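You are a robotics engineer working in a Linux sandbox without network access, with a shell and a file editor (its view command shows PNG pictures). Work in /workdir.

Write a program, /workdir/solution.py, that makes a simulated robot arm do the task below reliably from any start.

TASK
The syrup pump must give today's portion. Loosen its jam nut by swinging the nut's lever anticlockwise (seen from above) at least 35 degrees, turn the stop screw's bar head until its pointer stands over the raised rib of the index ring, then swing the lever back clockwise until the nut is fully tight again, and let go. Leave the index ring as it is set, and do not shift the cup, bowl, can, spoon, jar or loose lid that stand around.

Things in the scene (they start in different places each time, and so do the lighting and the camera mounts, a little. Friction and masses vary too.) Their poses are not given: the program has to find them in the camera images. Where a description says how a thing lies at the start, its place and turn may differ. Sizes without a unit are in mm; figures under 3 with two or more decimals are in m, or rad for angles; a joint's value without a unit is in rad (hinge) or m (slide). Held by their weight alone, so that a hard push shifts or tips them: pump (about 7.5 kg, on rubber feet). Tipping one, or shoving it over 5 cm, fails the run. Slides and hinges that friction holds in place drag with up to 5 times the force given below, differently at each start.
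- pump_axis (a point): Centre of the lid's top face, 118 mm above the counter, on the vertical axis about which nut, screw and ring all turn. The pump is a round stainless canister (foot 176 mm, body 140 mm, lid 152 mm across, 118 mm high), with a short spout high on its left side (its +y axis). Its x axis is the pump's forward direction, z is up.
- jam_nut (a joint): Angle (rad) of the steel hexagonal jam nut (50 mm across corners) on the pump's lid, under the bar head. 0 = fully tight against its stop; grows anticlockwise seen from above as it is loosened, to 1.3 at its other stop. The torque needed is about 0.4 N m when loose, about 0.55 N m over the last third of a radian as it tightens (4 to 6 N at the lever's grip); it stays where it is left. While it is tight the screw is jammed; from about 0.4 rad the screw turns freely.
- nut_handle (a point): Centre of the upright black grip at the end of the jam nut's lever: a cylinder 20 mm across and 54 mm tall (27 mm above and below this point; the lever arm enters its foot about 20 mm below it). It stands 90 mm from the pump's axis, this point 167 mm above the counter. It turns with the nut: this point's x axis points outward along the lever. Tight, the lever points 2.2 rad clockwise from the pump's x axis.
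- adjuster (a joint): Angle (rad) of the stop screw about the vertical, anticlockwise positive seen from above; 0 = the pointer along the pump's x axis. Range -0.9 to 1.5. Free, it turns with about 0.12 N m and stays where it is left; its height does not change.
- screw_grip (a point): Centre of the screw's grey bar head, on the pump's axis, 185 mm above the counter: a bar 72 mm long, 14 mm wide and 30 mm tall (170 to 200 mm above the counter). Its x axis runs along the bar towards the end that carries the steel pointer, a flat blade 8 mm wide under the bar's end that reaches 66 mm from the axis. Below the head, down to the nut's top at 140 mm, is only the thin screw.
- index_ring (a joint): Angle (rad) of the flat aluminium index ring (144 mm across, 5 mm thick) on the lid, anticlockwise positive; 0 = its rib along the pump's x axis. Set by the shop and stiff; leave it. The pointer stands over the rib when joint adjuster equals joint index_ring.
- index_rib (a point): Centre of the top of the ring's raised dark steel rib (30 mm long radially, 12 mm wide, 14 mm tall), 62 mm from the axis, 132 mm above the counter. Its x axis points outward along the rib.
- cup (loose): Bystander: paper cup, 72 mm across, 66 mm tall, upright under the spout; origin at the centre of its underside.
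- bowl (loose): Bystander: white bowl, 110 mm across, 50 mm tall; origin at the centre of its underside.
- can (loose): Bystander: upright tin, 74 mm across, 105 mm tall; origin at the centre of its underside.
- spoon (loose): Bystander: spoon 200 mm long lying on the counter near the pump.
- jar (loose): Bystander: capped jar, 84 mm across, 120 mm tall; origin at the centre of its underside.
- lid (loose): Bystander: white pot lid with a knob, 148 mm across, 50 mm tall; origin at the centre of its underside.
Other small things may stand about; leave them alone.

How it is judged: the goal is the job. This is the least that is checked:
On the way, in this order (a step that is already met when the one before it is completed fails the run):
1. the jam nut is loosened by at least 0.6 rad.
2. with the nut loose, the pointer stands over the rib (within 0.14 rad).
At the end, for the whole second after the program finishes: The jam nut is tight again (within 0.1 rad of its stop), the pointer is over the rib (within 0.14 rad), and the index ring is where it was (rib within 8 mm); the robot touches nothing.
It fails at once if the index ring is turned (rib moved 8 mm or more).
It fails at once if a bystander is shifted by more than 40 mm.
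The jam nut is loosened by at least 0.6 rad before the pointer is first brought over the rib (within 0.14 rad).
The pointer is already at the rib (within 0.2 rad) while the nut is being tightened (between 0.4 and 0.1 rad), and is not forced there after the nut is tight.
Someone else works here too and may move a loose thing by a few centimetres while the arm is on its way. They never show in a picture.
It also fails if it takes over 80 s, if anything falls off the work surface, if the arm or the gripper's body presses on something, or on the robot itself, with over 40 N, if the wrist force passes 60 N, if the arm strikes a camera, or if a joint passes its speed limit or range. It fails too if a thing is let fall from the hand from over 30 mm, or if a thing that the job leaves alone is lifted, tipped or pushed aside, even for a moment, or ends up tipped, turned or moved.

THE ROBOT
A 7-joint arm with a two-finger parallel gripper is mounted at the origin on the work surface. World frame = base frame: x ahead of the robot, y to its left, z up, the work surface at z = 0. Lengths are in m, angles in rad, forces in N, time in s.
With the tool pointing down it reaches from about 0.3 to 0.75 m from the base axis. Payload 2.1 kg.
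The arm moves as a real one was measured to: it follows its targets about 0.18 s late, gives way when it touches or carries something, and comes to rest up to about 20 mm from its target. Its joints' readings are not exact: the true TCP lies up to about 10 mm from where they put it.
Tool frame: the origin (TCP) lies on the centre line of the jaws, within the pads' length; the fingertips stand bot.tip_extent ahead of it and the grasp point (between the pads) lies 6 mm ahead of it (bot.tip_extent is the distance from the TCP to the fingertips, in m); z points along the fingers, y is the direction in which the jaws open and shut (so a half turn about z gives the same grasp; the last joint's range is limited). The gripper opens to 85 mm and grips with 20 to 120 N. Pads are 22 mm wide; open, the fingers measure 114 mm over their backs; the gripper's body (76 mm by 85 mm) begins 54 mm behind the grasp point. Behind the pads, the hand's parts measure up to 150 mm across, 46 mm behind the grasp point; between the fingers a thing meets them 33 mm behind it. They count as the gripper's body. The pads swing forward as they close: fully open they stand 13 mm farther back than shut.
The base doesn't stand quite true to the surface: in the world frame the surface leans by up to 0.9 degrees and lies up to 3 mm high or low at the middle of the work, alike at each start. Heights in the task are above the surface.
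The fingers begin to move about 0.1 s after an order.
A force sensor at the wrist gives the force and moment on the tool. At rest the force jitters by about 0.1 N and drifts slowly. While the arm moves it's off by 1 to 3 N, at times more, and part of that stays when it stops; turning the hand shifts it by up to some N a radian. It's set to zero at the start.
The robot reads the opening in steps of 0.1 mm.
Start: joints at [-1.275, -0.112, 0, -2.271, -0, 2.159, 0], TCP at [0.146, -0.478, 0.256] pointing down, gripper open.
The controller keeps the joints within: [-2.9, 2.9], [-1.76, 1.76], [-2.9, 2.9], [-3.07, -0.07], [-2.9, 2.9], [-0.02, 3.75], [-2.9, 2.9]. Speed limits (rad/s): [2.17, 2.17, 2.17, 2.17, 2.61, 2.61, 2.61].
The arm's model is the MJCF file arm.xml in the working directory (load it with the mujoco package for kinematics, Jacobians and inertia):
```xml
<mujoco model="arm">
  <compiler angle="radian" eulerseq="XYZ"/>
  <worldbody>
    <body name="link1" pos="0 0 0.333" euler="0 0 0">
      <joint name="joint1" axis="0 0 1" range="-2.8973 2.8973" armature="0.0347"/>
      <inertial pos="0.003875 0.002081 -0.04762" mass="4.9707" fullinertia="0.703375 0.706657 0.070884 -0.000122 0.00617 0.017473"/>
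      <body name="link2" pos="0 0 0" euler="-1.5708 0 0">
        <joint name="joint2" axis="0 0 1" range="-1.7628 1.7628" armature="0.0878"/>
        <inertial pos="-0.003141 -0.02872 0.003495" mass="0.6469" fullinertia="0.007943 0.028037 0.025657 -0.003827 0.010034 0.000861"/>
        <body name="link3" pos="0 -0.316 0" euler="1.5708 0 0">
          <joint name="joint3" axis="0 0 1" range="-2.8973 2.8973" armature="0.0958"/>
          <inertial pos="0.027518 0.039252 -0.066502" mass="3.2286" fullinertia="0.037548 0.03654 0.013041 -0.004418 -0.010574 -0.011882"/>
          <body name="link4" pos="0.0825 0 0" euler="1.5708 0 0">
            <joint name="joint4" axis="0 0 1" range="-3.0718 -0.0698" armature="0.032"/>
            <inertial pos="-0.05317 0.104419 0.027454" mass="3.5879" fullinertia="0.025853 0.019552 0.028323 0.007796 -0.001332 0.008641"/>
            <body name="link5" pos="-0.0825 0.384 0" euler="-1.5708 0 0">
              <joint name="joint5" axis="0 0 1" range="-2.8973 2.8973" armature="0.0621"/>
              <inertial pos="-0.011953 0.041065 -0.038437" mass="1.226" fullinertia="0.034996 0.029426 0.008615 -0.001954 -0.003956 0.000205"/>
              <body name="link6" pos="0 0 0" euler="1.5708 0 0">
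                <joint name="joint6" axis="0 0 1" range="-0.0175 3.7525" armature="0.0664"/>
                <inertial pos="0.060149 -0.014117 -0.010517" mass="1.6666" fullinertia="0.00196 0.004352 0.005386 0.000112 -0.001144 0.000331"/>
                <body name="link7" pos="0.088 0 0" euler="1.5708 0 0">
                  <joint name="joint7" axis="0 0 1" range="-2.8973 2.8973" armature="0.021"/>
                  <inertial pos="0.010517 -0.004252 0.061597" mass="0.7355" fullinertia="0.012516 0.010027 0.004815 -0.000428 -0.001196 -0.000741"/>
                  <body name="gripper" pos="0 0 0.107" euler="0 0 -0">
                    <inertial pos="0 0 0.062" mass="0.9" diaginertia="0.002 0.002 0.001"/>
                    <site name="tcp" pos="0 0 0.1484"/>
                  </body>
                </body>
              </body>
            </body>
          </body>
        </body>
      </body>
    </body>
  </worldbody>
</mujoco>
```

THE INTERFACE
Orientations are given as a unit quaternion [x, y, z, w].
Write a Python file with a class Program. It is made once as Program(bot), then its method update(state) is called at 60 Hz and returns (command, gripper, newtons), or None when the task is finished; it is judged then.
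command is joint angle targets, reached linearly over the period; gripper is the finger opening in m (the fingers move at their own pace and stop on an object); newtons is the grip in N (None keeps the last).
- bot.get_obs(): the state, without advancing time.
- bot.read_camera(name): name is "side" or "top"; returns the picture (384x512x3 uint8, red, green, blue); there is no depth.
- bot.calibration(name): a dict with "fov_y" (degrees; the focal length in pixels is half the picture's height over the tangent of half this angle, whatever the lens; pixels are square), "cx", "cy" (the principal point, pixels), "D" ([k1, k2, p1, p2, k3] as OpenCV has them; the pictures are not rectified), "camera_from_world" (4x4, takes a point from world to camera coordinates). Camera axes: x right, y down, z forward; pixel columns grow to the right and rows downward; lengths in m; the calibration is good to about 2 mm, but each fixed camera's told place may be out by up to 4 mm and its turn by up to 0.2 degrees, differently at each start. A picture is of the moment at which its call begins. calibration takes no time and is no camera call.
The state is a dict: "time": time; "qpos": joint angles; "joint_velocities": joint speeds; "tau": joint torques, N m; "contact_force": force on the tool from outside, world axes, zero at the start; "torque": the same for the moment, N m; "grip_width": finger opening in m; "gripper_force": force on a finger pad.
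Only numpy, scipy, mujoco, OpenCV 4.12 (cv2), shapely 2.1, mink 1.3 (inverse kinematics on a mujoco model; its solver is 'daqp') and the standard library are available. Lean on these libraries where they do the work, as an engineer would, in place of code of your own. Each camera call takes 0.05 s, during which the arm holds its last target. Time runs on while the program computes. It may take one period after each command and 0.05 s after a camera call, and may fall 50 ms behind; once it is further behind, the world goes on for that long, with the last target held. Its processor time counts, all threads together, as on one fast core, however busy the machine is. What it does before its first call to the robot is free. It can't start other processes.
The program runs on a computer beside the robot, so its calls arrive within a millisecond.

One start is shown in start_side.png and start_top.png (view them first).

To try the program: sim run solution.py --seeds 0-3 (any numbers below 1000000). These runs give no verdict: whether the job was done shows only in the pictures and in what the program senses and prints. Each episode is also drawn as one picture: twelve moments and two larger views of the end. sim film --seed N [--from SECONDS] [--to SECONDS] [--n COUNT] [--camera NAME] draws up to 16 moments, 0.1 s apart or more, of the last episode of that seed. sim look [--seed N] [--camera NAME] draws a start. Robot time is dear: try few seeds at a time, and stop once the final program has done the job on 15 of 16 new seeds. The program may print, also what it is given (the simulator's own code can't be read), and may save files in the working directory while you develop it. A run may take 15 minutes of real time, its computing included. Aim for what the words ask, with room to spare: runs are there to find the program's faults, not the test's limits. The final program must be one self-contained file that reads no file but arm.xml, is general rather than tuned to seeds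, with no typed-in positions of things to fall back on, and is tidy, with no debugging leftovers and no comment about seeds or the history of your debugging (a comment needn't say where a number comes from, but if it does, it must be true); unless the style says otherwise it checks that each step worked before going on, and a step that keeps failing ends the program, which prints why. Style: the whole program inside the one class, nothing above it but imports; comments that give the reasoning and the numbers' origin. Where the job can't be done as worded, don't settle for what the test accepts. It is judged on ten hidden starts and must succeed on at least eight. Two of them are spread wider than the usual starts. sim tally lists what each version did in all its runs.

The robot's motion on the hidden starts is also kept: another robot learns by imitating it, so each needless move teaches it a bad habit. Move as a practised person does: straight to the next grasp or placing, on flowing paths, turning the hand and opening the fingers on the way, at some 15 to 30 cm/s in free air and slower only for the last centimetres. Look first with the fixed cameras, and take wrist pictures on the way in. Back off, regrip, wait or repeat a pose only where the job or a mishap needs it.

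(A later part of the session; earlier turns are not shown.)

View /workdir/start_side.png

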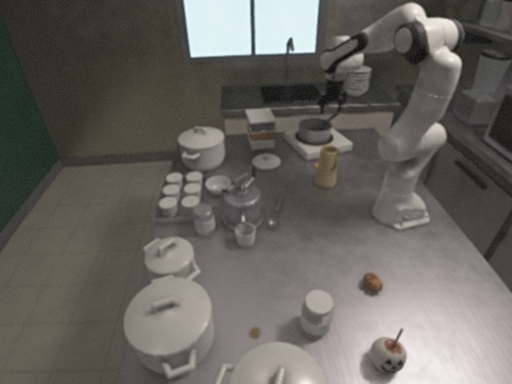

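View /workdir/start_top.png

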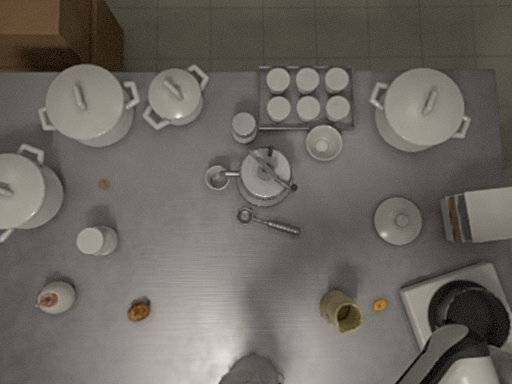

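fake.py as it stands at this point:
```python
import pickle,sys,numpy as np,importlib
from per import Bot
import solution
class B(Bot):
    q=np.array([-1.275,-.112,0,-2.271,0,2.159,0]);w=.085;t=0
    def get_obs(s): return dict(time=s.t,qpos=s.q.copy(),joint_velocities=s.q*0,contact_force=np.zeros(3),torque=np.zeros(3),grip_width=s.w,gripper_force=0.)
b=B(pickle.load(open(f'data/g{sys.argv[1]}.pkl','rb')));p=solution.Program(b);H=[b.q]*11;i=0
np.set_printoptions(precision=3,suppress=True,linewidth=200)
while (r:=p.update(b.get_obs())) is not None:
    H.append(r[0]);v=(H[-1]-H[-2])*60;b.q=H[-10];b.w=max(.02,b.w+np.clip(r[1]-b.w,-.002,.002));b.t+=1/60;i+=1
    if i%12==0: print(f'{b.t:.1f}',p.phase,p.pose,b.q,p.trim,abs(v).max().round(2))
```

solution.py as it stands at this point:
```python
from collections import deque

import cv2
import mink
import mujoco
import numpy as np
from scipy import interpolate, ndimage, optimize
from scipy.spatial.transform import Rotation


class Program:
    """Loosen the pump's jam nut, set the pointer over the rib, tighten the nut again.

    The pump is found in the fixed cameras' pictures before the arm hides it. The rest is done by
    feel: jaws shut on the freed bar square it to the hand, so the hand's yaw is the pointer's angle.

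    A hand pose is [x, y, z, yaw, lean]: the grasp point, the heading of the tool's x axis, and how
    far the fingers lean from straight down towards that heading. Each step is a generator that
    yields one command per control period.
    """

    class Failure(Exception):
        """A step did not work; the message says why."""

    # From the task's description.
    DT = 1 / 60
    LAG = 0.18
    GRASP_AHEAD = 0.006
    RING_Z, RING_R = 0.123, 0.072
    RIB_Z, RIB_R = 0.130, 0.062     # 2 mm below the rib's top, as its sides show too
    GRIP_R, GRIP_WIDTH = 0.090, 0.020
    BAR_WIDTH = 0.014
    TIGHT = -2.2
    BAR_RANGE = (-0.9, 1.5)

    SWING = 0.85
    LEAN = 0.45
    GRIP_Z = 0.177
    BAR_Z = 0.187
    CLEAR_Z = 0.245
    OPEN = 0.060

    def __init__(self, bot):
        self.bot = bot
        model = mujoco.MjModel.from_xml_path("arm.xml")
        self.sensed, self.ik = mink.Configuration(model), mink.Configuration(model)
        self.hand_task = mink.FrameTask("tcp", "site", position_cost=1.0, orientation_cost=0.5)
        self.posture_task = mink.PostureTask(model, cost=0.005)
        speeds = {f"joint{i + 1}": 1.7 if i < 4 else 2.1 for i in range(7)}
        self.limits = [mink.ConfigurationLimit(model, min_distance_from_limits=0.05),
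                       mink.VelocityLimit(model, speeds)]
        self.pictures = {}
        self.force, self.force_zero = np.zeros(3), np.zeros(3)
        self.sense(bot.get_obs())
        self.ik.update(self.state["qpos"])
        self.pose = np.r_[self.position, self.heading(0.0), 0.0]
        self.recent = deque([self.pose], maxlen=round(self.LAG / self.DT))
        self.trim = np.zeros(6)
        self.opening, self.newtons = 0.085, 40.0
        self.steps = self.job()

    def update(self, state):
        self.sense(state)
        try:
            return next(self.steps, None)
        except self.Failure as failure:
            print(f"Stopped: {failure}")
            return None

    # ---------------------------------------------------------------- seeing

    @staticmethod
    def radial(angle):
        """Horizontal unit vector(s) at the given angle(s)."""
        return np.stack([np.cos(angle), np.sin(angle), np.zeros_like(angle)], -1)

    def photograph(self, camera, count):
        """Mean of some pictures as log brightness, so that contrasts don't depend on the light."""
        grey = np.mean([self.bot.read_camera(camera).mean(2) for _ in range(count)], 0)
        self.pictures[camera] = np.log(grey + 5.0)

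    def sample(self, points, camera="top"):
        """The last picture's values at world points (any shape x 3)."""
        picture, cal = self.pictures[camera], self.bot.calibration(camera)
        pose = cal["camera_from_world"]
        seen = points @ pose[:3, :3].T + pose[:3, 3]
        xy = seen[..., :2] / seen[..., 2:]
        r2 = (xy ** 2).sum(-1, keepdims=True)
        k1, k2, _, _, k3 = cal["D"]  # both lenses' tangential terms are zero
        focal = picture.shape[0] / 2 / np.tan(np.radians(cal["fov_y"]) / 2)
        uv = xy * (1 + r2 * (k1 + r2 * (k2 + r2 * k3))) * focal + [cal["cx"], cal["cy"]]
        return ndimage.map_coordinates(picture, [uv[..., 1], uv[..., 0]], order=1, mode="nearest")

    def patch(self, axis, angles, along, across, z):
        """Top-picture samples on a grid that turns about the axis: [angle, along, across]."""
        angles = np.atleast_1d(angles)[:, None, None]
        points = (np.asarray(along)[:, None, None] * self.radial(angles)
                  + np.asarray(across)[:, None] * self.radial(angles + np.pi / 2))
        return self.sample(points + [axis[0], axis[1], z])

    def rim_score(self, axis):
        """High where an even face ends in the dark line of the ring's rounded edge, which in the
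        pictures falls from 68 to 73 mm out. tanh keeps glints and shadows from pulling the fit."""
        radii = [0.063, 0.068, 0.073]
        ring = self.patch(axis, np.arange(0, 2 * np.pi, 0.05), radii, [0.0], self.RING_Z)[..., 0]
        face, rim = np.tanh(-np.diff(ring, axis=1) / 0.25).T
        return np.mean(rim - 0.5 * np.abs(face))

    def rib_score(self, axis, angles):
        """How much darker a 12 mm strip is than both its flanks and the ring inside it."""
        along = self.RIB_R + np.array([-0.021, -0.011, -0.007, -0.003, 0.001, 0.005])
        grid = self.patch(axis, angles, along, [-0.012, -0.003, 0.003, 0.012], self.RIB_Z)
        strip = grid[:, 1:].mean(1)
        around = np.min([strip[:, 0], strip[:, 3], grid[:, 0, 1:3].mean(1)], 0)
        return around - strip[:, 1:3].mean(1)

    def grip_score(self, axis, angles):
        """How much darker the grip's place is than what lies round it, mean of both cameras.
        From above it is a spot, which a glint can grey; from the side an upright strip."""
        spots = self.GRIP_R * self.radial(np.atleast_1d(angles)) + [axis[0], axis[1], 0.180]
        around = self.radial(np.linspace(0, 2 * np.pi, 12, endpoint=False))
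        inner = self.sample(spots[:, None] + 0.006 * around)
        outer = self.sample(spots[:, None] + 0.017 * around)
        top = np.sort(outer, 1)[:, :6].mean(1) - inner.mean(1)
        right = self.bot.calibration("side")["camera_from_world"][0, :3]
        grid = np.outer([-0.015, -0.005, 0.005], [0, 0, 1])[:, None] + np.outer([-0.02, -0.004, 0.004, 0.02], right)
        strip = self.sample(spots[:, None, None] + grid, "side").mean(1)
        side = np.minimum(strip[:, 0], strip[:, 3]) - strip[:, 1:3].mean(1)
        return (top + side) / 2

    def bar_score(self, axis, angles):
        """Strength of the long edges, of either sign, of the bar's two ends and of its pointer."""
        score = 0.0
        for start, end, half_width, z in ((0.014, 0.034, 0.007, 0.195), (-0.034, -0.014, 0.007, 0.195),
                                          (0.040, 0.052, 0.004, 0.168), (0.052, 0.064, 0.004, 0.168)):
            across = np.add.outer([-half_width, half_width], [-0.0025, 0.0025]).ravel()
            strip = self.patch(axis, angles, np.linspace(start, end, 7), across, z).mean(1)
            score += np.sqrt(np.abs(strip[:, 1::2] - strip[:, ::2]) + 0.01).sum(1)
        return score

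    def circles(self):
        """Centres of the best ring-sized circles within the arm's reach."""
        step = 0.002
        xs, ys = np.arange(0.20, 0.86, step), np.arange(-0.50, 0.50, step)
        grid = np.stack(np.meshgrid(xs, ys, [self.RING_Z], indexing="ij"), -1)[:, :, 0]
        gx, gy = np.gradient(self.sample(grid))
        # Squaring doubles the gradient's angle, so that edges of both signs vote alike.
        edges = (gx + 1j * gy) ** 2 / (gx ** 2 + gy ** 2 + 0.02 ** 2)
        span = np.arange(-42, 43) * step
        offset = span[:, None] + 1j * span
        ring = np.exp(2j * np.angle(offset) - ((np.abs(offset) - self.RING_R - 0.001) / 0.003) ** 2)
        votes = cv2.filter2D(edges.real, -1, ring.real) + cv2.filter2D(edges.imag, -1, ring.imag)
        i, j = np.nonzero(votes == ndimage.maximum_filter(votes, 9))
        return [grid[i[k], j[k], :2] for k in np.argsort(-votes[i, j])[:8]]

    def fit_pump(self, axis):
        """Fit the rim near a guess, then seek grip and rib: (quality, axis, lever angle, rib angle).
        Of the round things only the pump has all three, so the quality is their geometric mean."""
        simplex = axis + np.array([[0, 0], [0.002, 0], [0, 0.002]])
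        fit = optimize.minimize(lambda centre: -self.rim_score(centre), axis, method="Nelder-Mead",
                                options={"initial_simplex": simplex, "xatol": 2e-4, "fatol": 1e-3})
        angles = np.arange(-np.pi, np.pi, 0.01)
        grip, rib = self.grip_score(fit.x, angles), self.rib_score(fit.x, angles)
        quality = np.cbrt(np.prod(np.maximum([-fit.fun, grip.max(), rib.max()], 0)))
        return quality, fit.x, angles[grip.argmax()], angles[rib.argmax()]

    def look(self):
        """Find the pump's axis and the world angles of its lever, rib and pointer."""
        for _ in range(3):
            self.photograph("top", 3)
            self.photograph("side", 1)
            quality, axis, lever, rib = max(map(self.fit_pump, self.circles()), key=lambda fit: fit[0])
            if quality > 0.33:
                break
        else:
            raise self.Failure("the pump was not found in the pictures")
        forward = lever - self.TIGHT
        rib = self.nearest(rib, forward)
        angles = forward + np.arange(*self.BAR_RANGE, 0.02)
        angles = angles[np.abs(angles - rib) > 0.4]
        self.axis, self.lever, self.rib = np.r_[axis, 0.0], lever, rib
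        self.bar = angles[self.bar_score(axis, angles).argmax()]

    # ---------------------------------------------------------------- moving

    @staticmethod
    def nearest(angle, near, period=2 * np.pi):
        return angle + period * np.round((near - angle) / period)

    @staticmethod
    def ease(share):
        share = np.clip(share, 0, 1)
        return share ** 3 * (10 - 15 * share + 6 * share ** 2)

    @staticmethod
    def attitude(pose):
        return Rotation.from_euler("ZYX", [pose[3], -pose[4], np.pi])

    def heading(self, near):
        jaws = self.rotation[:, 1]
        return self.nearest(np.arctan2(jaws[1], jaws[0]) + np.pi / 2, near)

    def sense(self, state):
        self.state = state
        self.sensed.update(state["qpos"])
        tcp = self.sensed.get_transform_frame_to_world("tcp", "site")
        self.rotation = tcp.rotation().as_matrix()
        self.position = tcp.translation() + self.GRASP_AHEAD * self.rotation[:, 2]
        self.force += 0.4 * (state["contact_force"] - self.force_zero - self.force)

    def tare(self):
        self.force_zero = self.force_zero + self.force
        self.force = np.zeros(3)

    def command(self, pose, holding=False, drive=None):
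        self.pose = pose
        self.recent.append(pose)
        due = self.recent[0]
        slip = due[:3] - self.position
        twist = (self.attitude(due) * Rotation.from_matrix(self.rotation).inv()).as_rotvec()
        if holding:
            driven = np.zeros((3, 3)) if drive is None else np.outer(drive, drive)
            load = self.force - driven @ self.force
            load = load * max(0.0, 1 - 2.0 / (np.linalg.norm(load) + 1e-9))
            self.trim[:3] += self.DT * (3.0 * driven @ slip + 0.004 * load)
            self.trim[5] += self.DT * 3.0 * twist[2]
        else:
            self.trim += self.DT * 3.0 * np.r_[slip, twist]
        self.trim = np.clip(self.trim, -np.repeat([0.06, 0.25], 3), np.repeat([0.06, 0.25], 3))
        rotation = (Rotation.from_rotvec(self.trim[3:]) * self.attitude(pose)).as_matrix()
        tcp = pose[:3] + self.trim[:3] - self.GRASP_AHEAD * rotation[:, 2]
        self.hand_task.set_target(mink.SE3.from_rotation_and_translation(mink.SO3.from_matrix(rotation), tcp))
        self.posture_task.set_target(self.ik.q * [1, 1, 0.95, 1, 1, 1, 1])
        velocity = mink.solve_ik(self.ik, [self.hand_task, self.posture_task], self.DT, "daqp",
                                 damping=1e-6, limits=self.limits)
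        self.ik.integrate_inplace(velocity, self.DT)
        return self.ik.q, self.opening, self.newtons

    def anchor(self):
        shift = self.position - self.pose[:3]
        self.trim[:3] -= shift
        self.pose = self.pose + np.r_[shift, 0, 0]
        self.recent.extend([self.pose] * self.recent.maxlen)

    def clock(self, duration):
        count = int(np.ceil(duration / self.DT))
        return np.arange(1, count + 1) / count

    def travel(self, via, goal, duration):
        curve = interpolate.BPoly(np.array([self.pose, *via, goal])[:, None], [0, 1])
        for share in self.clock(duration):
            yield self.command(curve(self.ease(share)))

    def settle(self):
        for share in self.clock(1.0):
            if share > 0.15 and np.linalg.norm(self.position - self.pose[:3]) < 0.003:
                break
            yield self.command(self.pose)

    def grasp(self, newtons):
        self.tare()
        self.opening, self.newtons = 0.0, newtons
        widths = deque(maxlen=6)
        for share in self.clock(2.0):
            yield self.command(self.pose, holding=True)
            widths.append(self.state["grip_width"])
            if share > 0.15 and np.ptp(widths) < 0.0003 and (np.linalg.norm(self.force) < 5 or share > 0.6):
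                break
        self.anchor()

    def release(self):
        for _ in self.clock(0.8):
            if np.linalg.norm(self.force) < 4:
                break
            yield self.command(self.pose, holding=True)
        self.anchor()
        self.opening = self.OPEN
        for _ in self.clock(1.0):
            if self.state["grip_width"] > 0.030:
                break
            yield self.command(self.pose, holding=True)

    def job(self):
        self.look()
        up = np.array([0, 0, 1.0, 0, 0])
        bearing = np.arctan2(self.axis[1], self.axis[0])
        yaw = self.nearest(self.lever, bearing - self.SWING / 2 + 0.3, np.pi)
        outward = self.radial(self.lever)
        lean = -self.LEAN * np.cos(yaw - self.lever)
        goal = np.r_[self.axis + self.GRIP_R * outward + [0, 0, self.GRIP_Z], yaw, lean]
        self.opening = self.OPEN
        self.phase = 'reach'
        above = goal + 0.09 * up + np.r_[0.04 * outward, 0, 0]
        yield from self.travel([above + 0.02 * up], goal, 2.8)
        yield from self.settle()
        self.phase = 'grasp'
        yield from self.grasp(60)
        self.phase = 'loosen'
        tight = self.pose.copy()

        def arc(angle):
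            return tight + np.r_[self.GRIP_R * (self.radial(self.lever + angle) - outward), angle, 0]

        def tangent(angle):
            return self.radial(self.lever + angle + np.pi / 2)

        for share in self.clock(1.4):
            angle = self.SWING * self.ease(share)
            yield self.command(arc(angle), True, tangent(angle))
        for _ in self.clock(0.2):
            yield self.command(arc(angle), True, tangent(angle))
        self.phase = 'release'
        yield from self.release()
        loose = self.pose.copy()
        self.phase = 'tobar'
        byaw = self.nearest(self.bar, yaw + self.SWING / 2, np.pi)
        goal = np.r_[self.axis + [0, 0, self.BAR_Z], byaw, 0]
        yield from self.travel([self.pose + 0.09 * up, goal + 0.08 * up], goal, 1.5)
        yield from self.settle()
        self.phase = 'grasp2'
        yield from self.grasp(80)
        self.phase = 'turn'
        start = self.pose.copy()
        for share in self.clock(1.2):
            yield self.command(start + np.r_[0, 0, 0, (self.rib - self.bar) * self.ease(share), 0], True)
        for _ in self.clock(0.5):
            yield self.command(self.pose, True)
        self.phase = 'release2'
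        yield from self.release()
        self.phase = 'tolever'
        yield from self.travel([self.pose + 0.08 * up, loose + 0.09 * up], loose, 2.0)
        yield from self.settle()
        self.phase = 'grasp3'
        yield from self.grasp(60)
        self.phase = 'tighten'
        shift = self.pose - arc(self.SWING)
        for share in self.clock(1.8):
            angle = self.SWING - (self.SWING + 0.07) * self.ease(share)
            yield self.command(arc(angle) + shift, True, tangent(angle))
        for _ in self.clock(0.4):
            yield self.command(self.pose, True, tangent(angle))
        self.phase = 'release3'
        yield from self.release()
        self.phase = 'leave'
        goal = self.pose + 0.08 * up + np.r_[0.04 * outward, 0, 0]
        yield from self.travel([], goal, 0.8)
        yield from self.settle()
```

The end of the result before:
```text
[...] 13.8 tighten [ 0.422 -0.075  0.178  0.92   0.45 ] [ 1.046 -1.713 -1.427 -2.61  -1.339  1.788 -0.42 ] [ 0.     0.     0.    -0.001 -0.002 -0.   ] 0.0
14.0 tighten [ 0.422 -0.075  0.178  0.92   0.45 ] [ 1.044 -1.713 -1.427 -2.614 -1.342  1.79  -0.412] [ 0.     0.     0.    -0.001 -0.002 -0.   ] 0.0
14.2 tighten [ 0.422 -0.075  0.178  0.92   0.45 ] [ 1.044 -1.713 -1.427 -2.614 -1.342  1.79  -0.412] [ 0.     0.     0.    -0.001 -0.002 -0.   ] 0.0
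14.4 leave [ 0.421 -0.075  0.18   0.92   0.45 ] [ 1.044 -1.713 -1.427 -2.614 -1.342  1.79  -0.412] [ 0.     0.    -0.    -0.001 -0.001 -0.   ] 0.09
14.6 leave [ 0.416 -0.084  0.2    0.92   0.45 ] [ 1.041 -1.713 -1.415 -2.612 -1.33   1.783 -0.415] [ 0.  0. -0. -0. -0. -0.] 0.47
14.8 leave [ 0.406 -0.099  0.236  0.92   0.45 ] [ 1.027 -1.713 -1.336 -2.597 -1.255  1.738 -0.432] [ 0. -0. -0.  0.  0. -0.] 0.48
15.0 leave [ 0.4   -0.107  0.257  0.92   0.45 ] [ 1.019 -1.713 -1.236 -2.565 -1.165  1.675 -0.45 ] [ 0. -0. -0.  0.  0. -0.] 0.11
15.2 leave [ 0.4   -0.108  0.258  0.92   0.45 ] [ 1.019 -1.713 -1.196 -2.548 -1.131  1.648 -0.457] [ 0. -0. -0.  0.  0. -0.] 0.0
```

```bash
cd /workdir; python - <<'E'
s=open('solution.py').read()
def rep(a,b):
    global s
    assert a in s,a
    s=s.replace(a,b)
def between(a,b,n):
    global s
    i=s.index(a);j=s.index(b,i);s=s[:i]+n+s[j:]
rep("LEAN = 0.45","LEAN = 0.35")
rep("""mink.PostureTask(model, cost=0.005)
""","""mink.PostureTask(model, cost=[0, 0, 1.0, 0, 0, 0, 0])
        self.posture_task.set_target(np.zeros(7))
""")
rep("1.7 if i < 4 else 2.1","1.8 if i < 4 else 2.2")
between("        rotation = (Rotation.from_rotvec(self.trim[3:])","    def anchor","""        self.solve(self.ik, pose, self.trim, self.DT)
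        return self.ik.q, self.opening, self.newtons

    def solve(self, arm, pose, trim, period):
        rotation = (Rotation.from_rotvec(trim[3:]) * self.attitude(pose)).as_matrix()
        tcp = pose[:3] + trim[:3] - self.GRASP_AHEAD * rotation[:, 2]
        self.hand_task.set_target(mink.SE3.from_rotation_and_translation(mink.SO3.from_matrix(rotation), tcp))
        velocity = mink.solve_ik(arm, [self.hand_task, self.posture_task], period, "daqp",
                                 damping=1e-6, limits=self.limits)
        arm.integrate_inplace(velocity, period)

    def best_grasp(self, pose, turn):
        \"\"\"Of a grasp and its half-turned twins, the one that turns the last joint least and leaves
        it room to turn the hand by `turn` afterwards.\"\"\"
        arm = mink.Configuration(self.ik.model, self.ik.q)
        for share in (0.25, 0.5, 0.75, 1, 1):
            yaw = self.nearest(pose[3], np.arctan2(pose[1], pose[0]), np.pi)
            goal = np.r_[pose[:3], yaw, pose[4] * np.cos(yaw - pose[3])]
            self.solve(arm, self.pose + share * (goal - self.pose), np.zeros(6), 1.0)
        twins = [half for half in (-1, 0, 1)
                 if max(abs(arm.q[6] - half * np.pi), abs(arm.q[6] - half * np.pi - turn)) < 2.65]
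        half = min(twins, key=lambda half: abs(arm.q[6] - half * np.pi - self.ik.q[6]))
        return np.r_[goal[:3], goal[3] + half * np.pi, goal[4] * (-1) ** half]

""")
between("    def travel","    def settle",'''    def pace(self, cruise, ramp=0.45):
        """Share of a move done at each period: even speed, with smooth ramps at both ends."""
        speed = np.convolve(np.ones(int(cruise / self.DT) + 1), np.hanning(round(ramp / self.DT)))
        return np.cumsum(speed) / speed.sum()

    def travel(self, depart, arrive, goal):
        share = np.linspace(0, 1, 200)
        handles = [self.pose[:3], self.pose[:3] + depart, goal[:3] + arrive, goal[:3]]
        points = interpolate.BPoly(np.array(handles)[:, None], [0, 1])(share)
        turned = interpolate.BPoly(np.array([[0], [0.15], [0.95], [1]]), [0, 1])(share)
        path = np.c_[points, self.pose[3:] + np.outer(turned, goal[3:] - self.pose[3:])]
        step = np.diff(path, axis=0)
        speed = np.interp(np.linalg.norm(points[1:] - goal[:3], axis=1), [0.01, 0.08], [0.10, 0.28])
        seconds = np.linalg.norm([np.linalg.norm(step[:, :3], axis=1) / speed, step[:, 3] / 1.9], 4, axis=0)
        times = np.r_[0, np.cumsum(seconds)]
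        self.tare()
        for pose in interpolate.make_interp_spline(times, path, k=1)(times[-1] * self.pace(times[-1])):
            if np.linalg.norm(self.force) > 18:
                raise self.Failure("the hand bumped into something")
            yield self.command(pose)

''')
between("        up = np.array([0, 0, 1.0, 0, 0])","        yield from self.settle()","""        up = np.array([0, 0, 1.0])
        outward = self.radial(self.lever)
        goal = self.best_grasp(np.r_[self.axis + self.GRIP_R * outward + [0, 0, self.GRIP_Z], self.lever, -self.LEAN], self.SWING)
        self.opening = self.OPEN
        self.phase = 'reach'
        yield from self.travel((goal - self.pose)[:3] * [0.5, 0.4, 0], 0.10 * up + 0.05 * outward, goal)
""")
between("        byaw =","        yield from self.settle()","""        goal = self.best_grasp(np.r_[self.axis + [0, 0, self.BAR_Z], self.bar, 0], self.rib - self.bar)
        yield from self.travel(0.08 * up, 0.08 * up, goal)
""")
rep("self.travel([self.pose + 0.08 * up, loose + 0.09 * up], loose, 2.0)","self.travel(0.08 * up, 0.08 * up, self.best_grasp(loose, -self.SWING))")
rep("""self.pose + 0.08 * up + np.r_[0.04 * outward, 0, 0]
        yield from self.travel([], goal, 0.8)""","""self.pose + np.r_[0.07 * up + 0.05 * outward, 0, 0]
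        yield from self.travel(0.02 * up + 0.01 * outward, -0.02 * (up + outward), goal)""")
open('solution.py','w').write(s)
w=open('wrap.txt').read().replace("        if r is None:","        if np.linalg.norm(st['contact_force'])>45: r=None;print('DEV ABORT')\n        if r is None:")
open('wrap.txt','w').write(w)
E
python fake.py 0 | cut -c1-175
```

```text
0.2 reach [ 0.15  -0.473  0.25  -1.279 -0.002] [-1.275 -0.112  0.    -2.271 -0.     2.159  0.   ] [ 0.  0.  0. -0.  0. -0.] 0.26
0.4 reach [ 0.179 -0.439  0.251 -1.317 -0.017] [-1.25  -0.131  0.    -2.291  0.     2.156  0.034] [ 0. -0.  0. -0.  0. -0.] 0.76
0.6 reach [ 0.214 -0.396  0.252 -1.383 -0.043] [-1.16  -0.192  0.    -2.352  0.005  2.137  0.169] [ 0. -0.  0.  0. -0. -0.] 0.85
0.8 reach [ 0.248 -0.352  0.253 -1.467 -0.077] [-1.055 -0.246  0.    -2.399  0.02   2.105  0.336] [ 0. -0.  0.  0. -0. -0.] 0.91
1.0 reach [ 0.28  -0.307  0.254 -1.566 -0.116] [-0.949 -0.286  0.    -2.431  0.05   2.07   0.516] [ 0. -0.  0. -0. -0. -0.] 0.93
1.2 reach [ 0.312 -0.261  0.253 -1.677 -0.161] [-0.843 -0.313  0.    -2.454  0.097  2.046  0.701] [ 0. -0.  0. -0. -0. -0.] 0.94
1.4 reach [ 0.343 -0.215  0.249 -1.799 -0.209] [-0.738 -0.331  0.    -2.476  0.159  2.042  0.889] [ 0. -0.  0. -0. -0. -0.] 0.92
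1.6 reach [ 0.372 -0.169  0.241 -1.926 -0.26 ] [-0.634 -0.341  0.    -2.505  0.235  2.07   1.073] [ 0. -0.  0. -0. -0. -0.] 0.86
1.8 reach [ 0.4   -0.124  0.225 -2.049 -0.309] [-0.526 -0.34   0.    -2.545  0.322  2.142  1.248] [ 0. -0.  0. -0. -0.  0.] 0.64
2.0 reach [ 0.418 -0.096  0.203 -2.121 -0.338] [-0.417 -0.317  0.    -2.594  0.416  2.261  1.386] [ 0. -0.  0. -0. -0.  0.] 0.48
2.2 reach [ 0.426 -0.083  0.185 -2.147 -0.348] [-0.345 -0.273  0.    -2.625  0.486  2.366  1.438] [ 0. -0.  0.  0. -0.  0.] 0.26
2.4 reach [ 0.428 -0.079  0.177 -2.152 -0.35 ] [-0.309 -0.234  0.    -2.638  0.528  2.428  1.441] [ 0.  0.  0.  0. -0.  0.] 0.03
2.6 reach [ 0.428 -0.079  0.177 -2.152 -0.35 ] [-0.302 -0.223  0.    -2.64   0.538  2.443  1.438] [ 0.  0.  0.  0. -0.  0.] 0.0
2.8 grasp [ 0.428 -0.079  0.177 -2.152 -0.35 ] [-0.302 -0.223  0.    -2.64   0.538  2.443  1.438] [ 0.  0.  0.  0. -0.  0.] 0.0
3.0 grasp [ 0.428 -0.079  0.177 -2.152 -0.35 ] [-0.302 -0.223  0.    -2.64   0.538  2.443  1.438] [ 0.  0.  0.  0. -0. -0.] 0.0
3.2 loosen [ 0.429 -0.079  0.177 -2.145 -0.35 ] [-0.302 -0.223 -0.    -2.64   0.538  2.443  1.438] [ 0.  0.  0.  0. -0. -0.] 0.11
3.4 loosen [ 0.434 -0.083  0.177 -2.074 -0.35 ] [-0.304 -0.216 -0.    -2.632  0.536  2.436  1.423] [ 0. -0.  0.  0. -0. -0.] 0.52
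3.6 loosen [ 0.448 -0.089  0.177 -1.909 -0.35 ] [-0.318 -0.173 -0.    -2.578  0.519  2.39   1.337] [ 0. -0.  0.  0. -0.  0.] 0.8
3.8 loosen [ 0.467 -0.093  0.177 -1.689 -0.35 ] [-0.333 -0.091 -0.    -2.472  0.479  2.304  1.186] [ 0. -0.  0.  0. -0.  0.] 0.8
4.0 loosen [ 0.486 -0.094  0.177 -1.48  -0.35 ] [-0.332  0.008  0.    -2.339  0.423  2.205  1.024] [ 0. -0.  0.  0. -0.  0.] 0.6
4.2 loosen [ 0.498 -0.092  0.177 -1.345 -0.35 ] [-0.317  0.089  0.    -2.225  0.371  2.124  0.894] [ 0. -0.  0.  0. -0.  0.] 0.29
4.4 loosen [ 0.501 -0.091  0.177 -1.302 -0.35 ] [-0.303  0.133  0.    -2.161  0.342  2.08   0.823] [ 0. -0.  0.  0. -0.  0.] 0.03
4.6 loosen [ 0.501 -0.091  0.177 -1.302 -0.35 ] [-0.3    0.142  0.    -2.147  0.335  2.071  0.807] [ 0. -0.  0.  0. -0.  0.] 0.0
4.8 tobar [ 0.501 -0.091  0.177 -1.301 -0.35 ] [-0.3    0.142 -0.    -2.147  0.335  2.071  0.807] [-0. -0. -0.  0. -0.  0.] 0.0
5.0 tobar [ 0.501 -0.09   0.19  -1.232 -0.339] [-0.3    0.142  0.    -2.146  0.334  2.069  0.806] [-0. -0. -0.  0. -0. -0.] 0.49
5.2 tobar [ 0.498 -0.08   0.22  -0.905 -0.286] [-0.283  0.121  0.    -2.109  0.279  2.002  0.74 ] [ 0.  0. -0.  0. -0.  0.] 1.19
5.4 tobar [ 0.494 -0.064  0.236 -0.528 -0.225] [-0.219  0.085  0.    -2.071  0.16   1.926  0.518] [-0.  0. -0.  0. -0.  0.] 1.33
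5.6 tobar [ 0.49  -0.048  0.242 -0.15  -0.164] [-0.149  0.036  0.    -2.096  0.063  1.929  0.257] [-0.  0. -0. -0. -0.  0.] 1.46
5.8 tobar [ 0.485 -0.031  0.24   0.228 -0.103] [-0.087 -0.026  0.    -2.165 -0.005  1.991 -0.029] [-0. -0. -0.  0. -0. -0.] 1.61
6.0 tobar [ 0.48  -0.014  0.227  0.597 -0.044] [-0.042 -0.086  0.    -2.258 -0.036  2.09  -0.344] [-0. -0. -0.  0. -0. -0.] 1.69
6.2 tobar [ 0.478 -0.005  0.202  0.824 -0.007] [-0.015 -0.118 -0.    -2.354 -0.024  2.213 -0.678] [-0. -0. -0.  0. -0. -0.] 0.58
6.4 tobar [ 0.478 -0.004  0.188  0.867 -0.   ] [-0.008 -0.1   -0.    -2.407 -0.004  2.305 -0.85 ] [-0.  0. -0.  0.  0.  0.] 0.09
6.6 tobar [ 0.478 -0.004  0.187  0.868  0.   ] [-0.008 -0.085 -0.    -2.42  -0.     2.335 -0.876] [ 0.  0. -0.  0.  0.  0.] 0.0
6.8 grasp2 [ 0.478 -0.004  0.187  0.868  0.   ] [-0.008 -0.085  0.    -2.421  0.     2.336 -0.877] [ 0.  0. -0.  0.  0.  0.] 0.0
7.0 grasp2 [ 0.478 -0.004  0.187  0.868  0.   ] [-0.008 -0.085  0.    -2.421 -0.     2.336 -0.877] [ 0.  0. -0.  0.  0.  0.] 0.0
7.2 turn [ 0.478 -0.004  0.187  0.867  0.   ] [-0.008 -0.085  0.    -2.421 -0.     2.336 -0.877] [ 0.  0. -0.  0.  0. -0.] 0.05
7.4 turn [ 0.478 -0.004  0.187  0.799  0.   ] [-0.008 -0.085  0.    -2.421 -0.     2.336 -0.869] [ 0.  0. -0.  0.  0. -0.] 0.65
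7.6 turn [ 0.478 -0.004  0.187  0.597  0.   ] [-0.008 -0.085  0.    -2.421 -0.     2.336 -0.769] [ 0.  0. -0.  0.  0. -0.] 1.27
7.8 turn [ 0.478 -0.004  0.187  0.319  0.   ] [-0.008 -0.085  0.    -2.421 -0.     2.336 -0.539] [ 0.  0. -0.  0.  0. -0.] 1.39
8.0 turn [ 0.478 -0.004  0.187  0.081  0.   ] [-0.008 -0.085  0.    -2.421 -0.     2.336 -0.26 ] [ 0.  0. -0.  0.  0. -0.] 0.94
8.2 turn [ 0.478 -0.004  0.187 -0.031  0.   ] [-0.008 -0.085  0.    -2.421 -0.     2.336 -0.048] [ 0.  0. -0.  0.  0. -0.] 0.25
8.4 turn [ 0.478 -0.004  0.187 -0.042  0.   ] [-0.008 -0.085  0.    -2.421 -0.     2.336  0.031] [ 0.  0. -0.  0.  0. -0.] 0.0
8.6 turn [ 0.478 -0.004  0.187 -0.042  0.   ] [-0.008 -0.085 -0.    -2.421 -0.     2.336  0.033] [ 0.  0. -0.  0.  0. -0.] 0.0
8.8 turn [ 0.478 -0.004  0.187 -0.042  0.   ] [-0.008 -0.085 -0.    -2.421 -0.     2.336  0.033] [ 0.  0. -0.  0.  0. -0.] 0.0
9.0 tolever [ 0.478 -0.004  0.187 -0.042 -0.   ] [-0.008 -0.085 -0.    -2.421 -0.     2.336  0.033] [-0. -0.  0.  0.  0.  0.] 0.03
9.2 tolever [ 0.478 -0.006  0.207 -0.116 -0.021] [-0.008 -0.087  0.    -2.418  0.     2.33   0.037] [ 0. -0. -0.  0.  0. -0.] 0.88
9.4 tolever [ 0.484 -0.027  0.238 -0.444 -0.112] [-0.022 -0.105 -0.    -2.346  0.007  2.203  0.153] [ 0. -0. -0.  0. -0. -0.] 1.27
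9.6 tolever [ 0.492 -0.055  0.24  -0.815 -0.215] [-0.095 -0.053 -0.    -2.205  0.065  2.027  0.409] [ 0. -0. -0.  0. -0. -0.] 1.08
9.8 tolever [ 0.499 -0.08   0.219 -1.144 -0.306] [-0.195  0.023 -0.    -2.121  0.168  1.956  0.633] [-0. -0. -0.  0. -0. -0.] 0.58
10.0 tolever [ 0.501 -0.09   0.192 -1.276 -0.343] [-0.277  0.088 -0.    -2.116  0.278  1.991  0.778] [-0.  0. -0. -0. -0. -0.] 0.26
10.2 tolever [ 0.501 -0.091  0.178 -1.3   -0.35 ] [-0.298  0.127 -0.    -2.138  0.325  2.047  0.808] [-0.  0. -0.  0. -0.  0.] 0.07
10.4 tolever [ 0.501 -0.091  0.177 -1.302 -0.35 ] [-0.3    0.142  0.    -2.147  0.335  2.07   0.807] [ 0.  0. -0.  0. -0.  0.] 0.0
10.6 grasp3 [ 0.501 -0.091  0.177 -1.302 -0.35 ] [-0.3    0.142 -0.    -2.147  0.335  2.071  0.807] [ 0.  0.  0.  0. -0.  0.] 0.0
10.8 grasp3 [ 0.501 -0.091  0.177 -1.302 -0.35 ] [-0.3    0.142 -0.    -2.147  0.335  2.071  0.807] [ 0.  0.  0.  0. -0. -0.] 0.0
11.0 tighten [ 0.501 -0.091  0.177 -1.302 -0.35 ] [-0.3    0.142 -0.    -2.147  0.335  2.071  0.807] [-0.  0. -0.  0. -0. -0.] 0.01
11.2 tighten [ 0.499 -0.091  0.177 -1.325 -0.35 ] [-0.3    0.141 -0.    -2.148  0.336  2.071  0.809] [ 0.  0. -0.  0. -0. -0.] 0.15
11.4 tighten [ 0.492 -0.093  0.177 -1.406 -0.35 ] [-0.305  0.128 -0.    -2.168  0.345  2.085  0.831] [ 0.  0. -0.  0. -0.  0.] 0.35
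11.6 tighten [ 0.48  -0.094  0.177 -1.548 -0.35 ] [-0.317  0.089 -0.    -2.224  0.371  2.124  0.893] [ 0.  0. -0.  0. -0.  0.] 0.55
11.8 tighten [ 0.463 -0.093  0.177 -1.73  -0.35 ] [-0.329  0.026 -0.    -2.314  0.412  2.187  0.995] [ 0. -0. -0.  0. -0.  0.] 0.68
12.0 tighten [ 0.447 -0.089  0.177 -1.918 -0.35 ] [-0.335 -0.055  0.    -2.425  0.46   2.269  1.127] [ 0. -0. -0.  0. -0.  0.] 0.71
12.2 tighten [ 0.434 -0.083  0.177 -2.076 -0.35 ] [-0.326 -0.137  0.    -2.532  0.503  2.352  1.269] [ 0. -0. -0.  0. -0.  0.] 0.61
12.4 tighten [ 0.426 -0.078  0.177 -2.178 -0.35 ] [-0.309 -0.203  0.    -2.616  0.531  2.422  1.396] [ 0.  0. -0.  0. -0.  0.] 0.36
12.6 tighten [ 0.423 -0.076  0.177 -2.218 -0.35 ] [-0.294 -0.242  0.    -2.663  0.544  2.464  1.479] [ 0.  0. -0.  0. -0.  0.] 0.08
12.8 tighten [ 0.423 -0.076  0.177 -2.222 -0.35 ] [-0.288 -0.254  0.    -2.678  0.547  2.478  1.506] [ 0.  0. -0.  0. -0.  0.] 0.0
13.0 tighten [ 0.423 -0.076  0.177 -2.222 -0.35 ] [-0.288 -0.254  0.    -2.678  0.547  2.478  1.507] [ 0.  0. -0.  0. -0. -0.] 0.0
13.2 release3 [ 0.423 -0.076  0.177 -2.222 -0.35 ] [-0.288 -0.254 -0.    -2.678  0.547  2.478  1.507] [ 0. -0. -0.  0. -0. -0.] 0.0
13.4 leave [ 0.422 -0.077  0.181 -2.222 -0.35 ] [-0.288 -0.254 -0.    -2.678  0.547  2.478  1.507] [ 0. -0.  0.  0. -0. -0.] 0.25
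13.6 leave [ 0.412 -0.093  0.211 -2.222 -0.35 ] [-0.306 -0.281 -0.    -2.675  0.527  2.446  1.515] [ 0.  0.  0.  0. -0.  0.] 0.56
13.8 leave [ 0.402 -0.108  0.235 -2.222 -0.35 ] [-0.372 -0.36  -0.    -2.655  0.475  2.337  1.524] [ 0.  0.  0.  0. -0.  0.] 0.33
14.0 leave [ 0.396 -0.116  0.246 -2.222 -0.35 ] [-0.422 -0.405 -0.    -2.636  0.448  2.262  1.516] [ 0.  0.  0.  0. -0.  0.] 0.1
14.2 leave [ 0.396 -0.117  0.247 -2.222 -0.35 ] [-0.445 -0.421 -0.    -2.626  0.439  2.231  1.509] [ 0. -0.  0.  0. -0.  0.] 0.0
```

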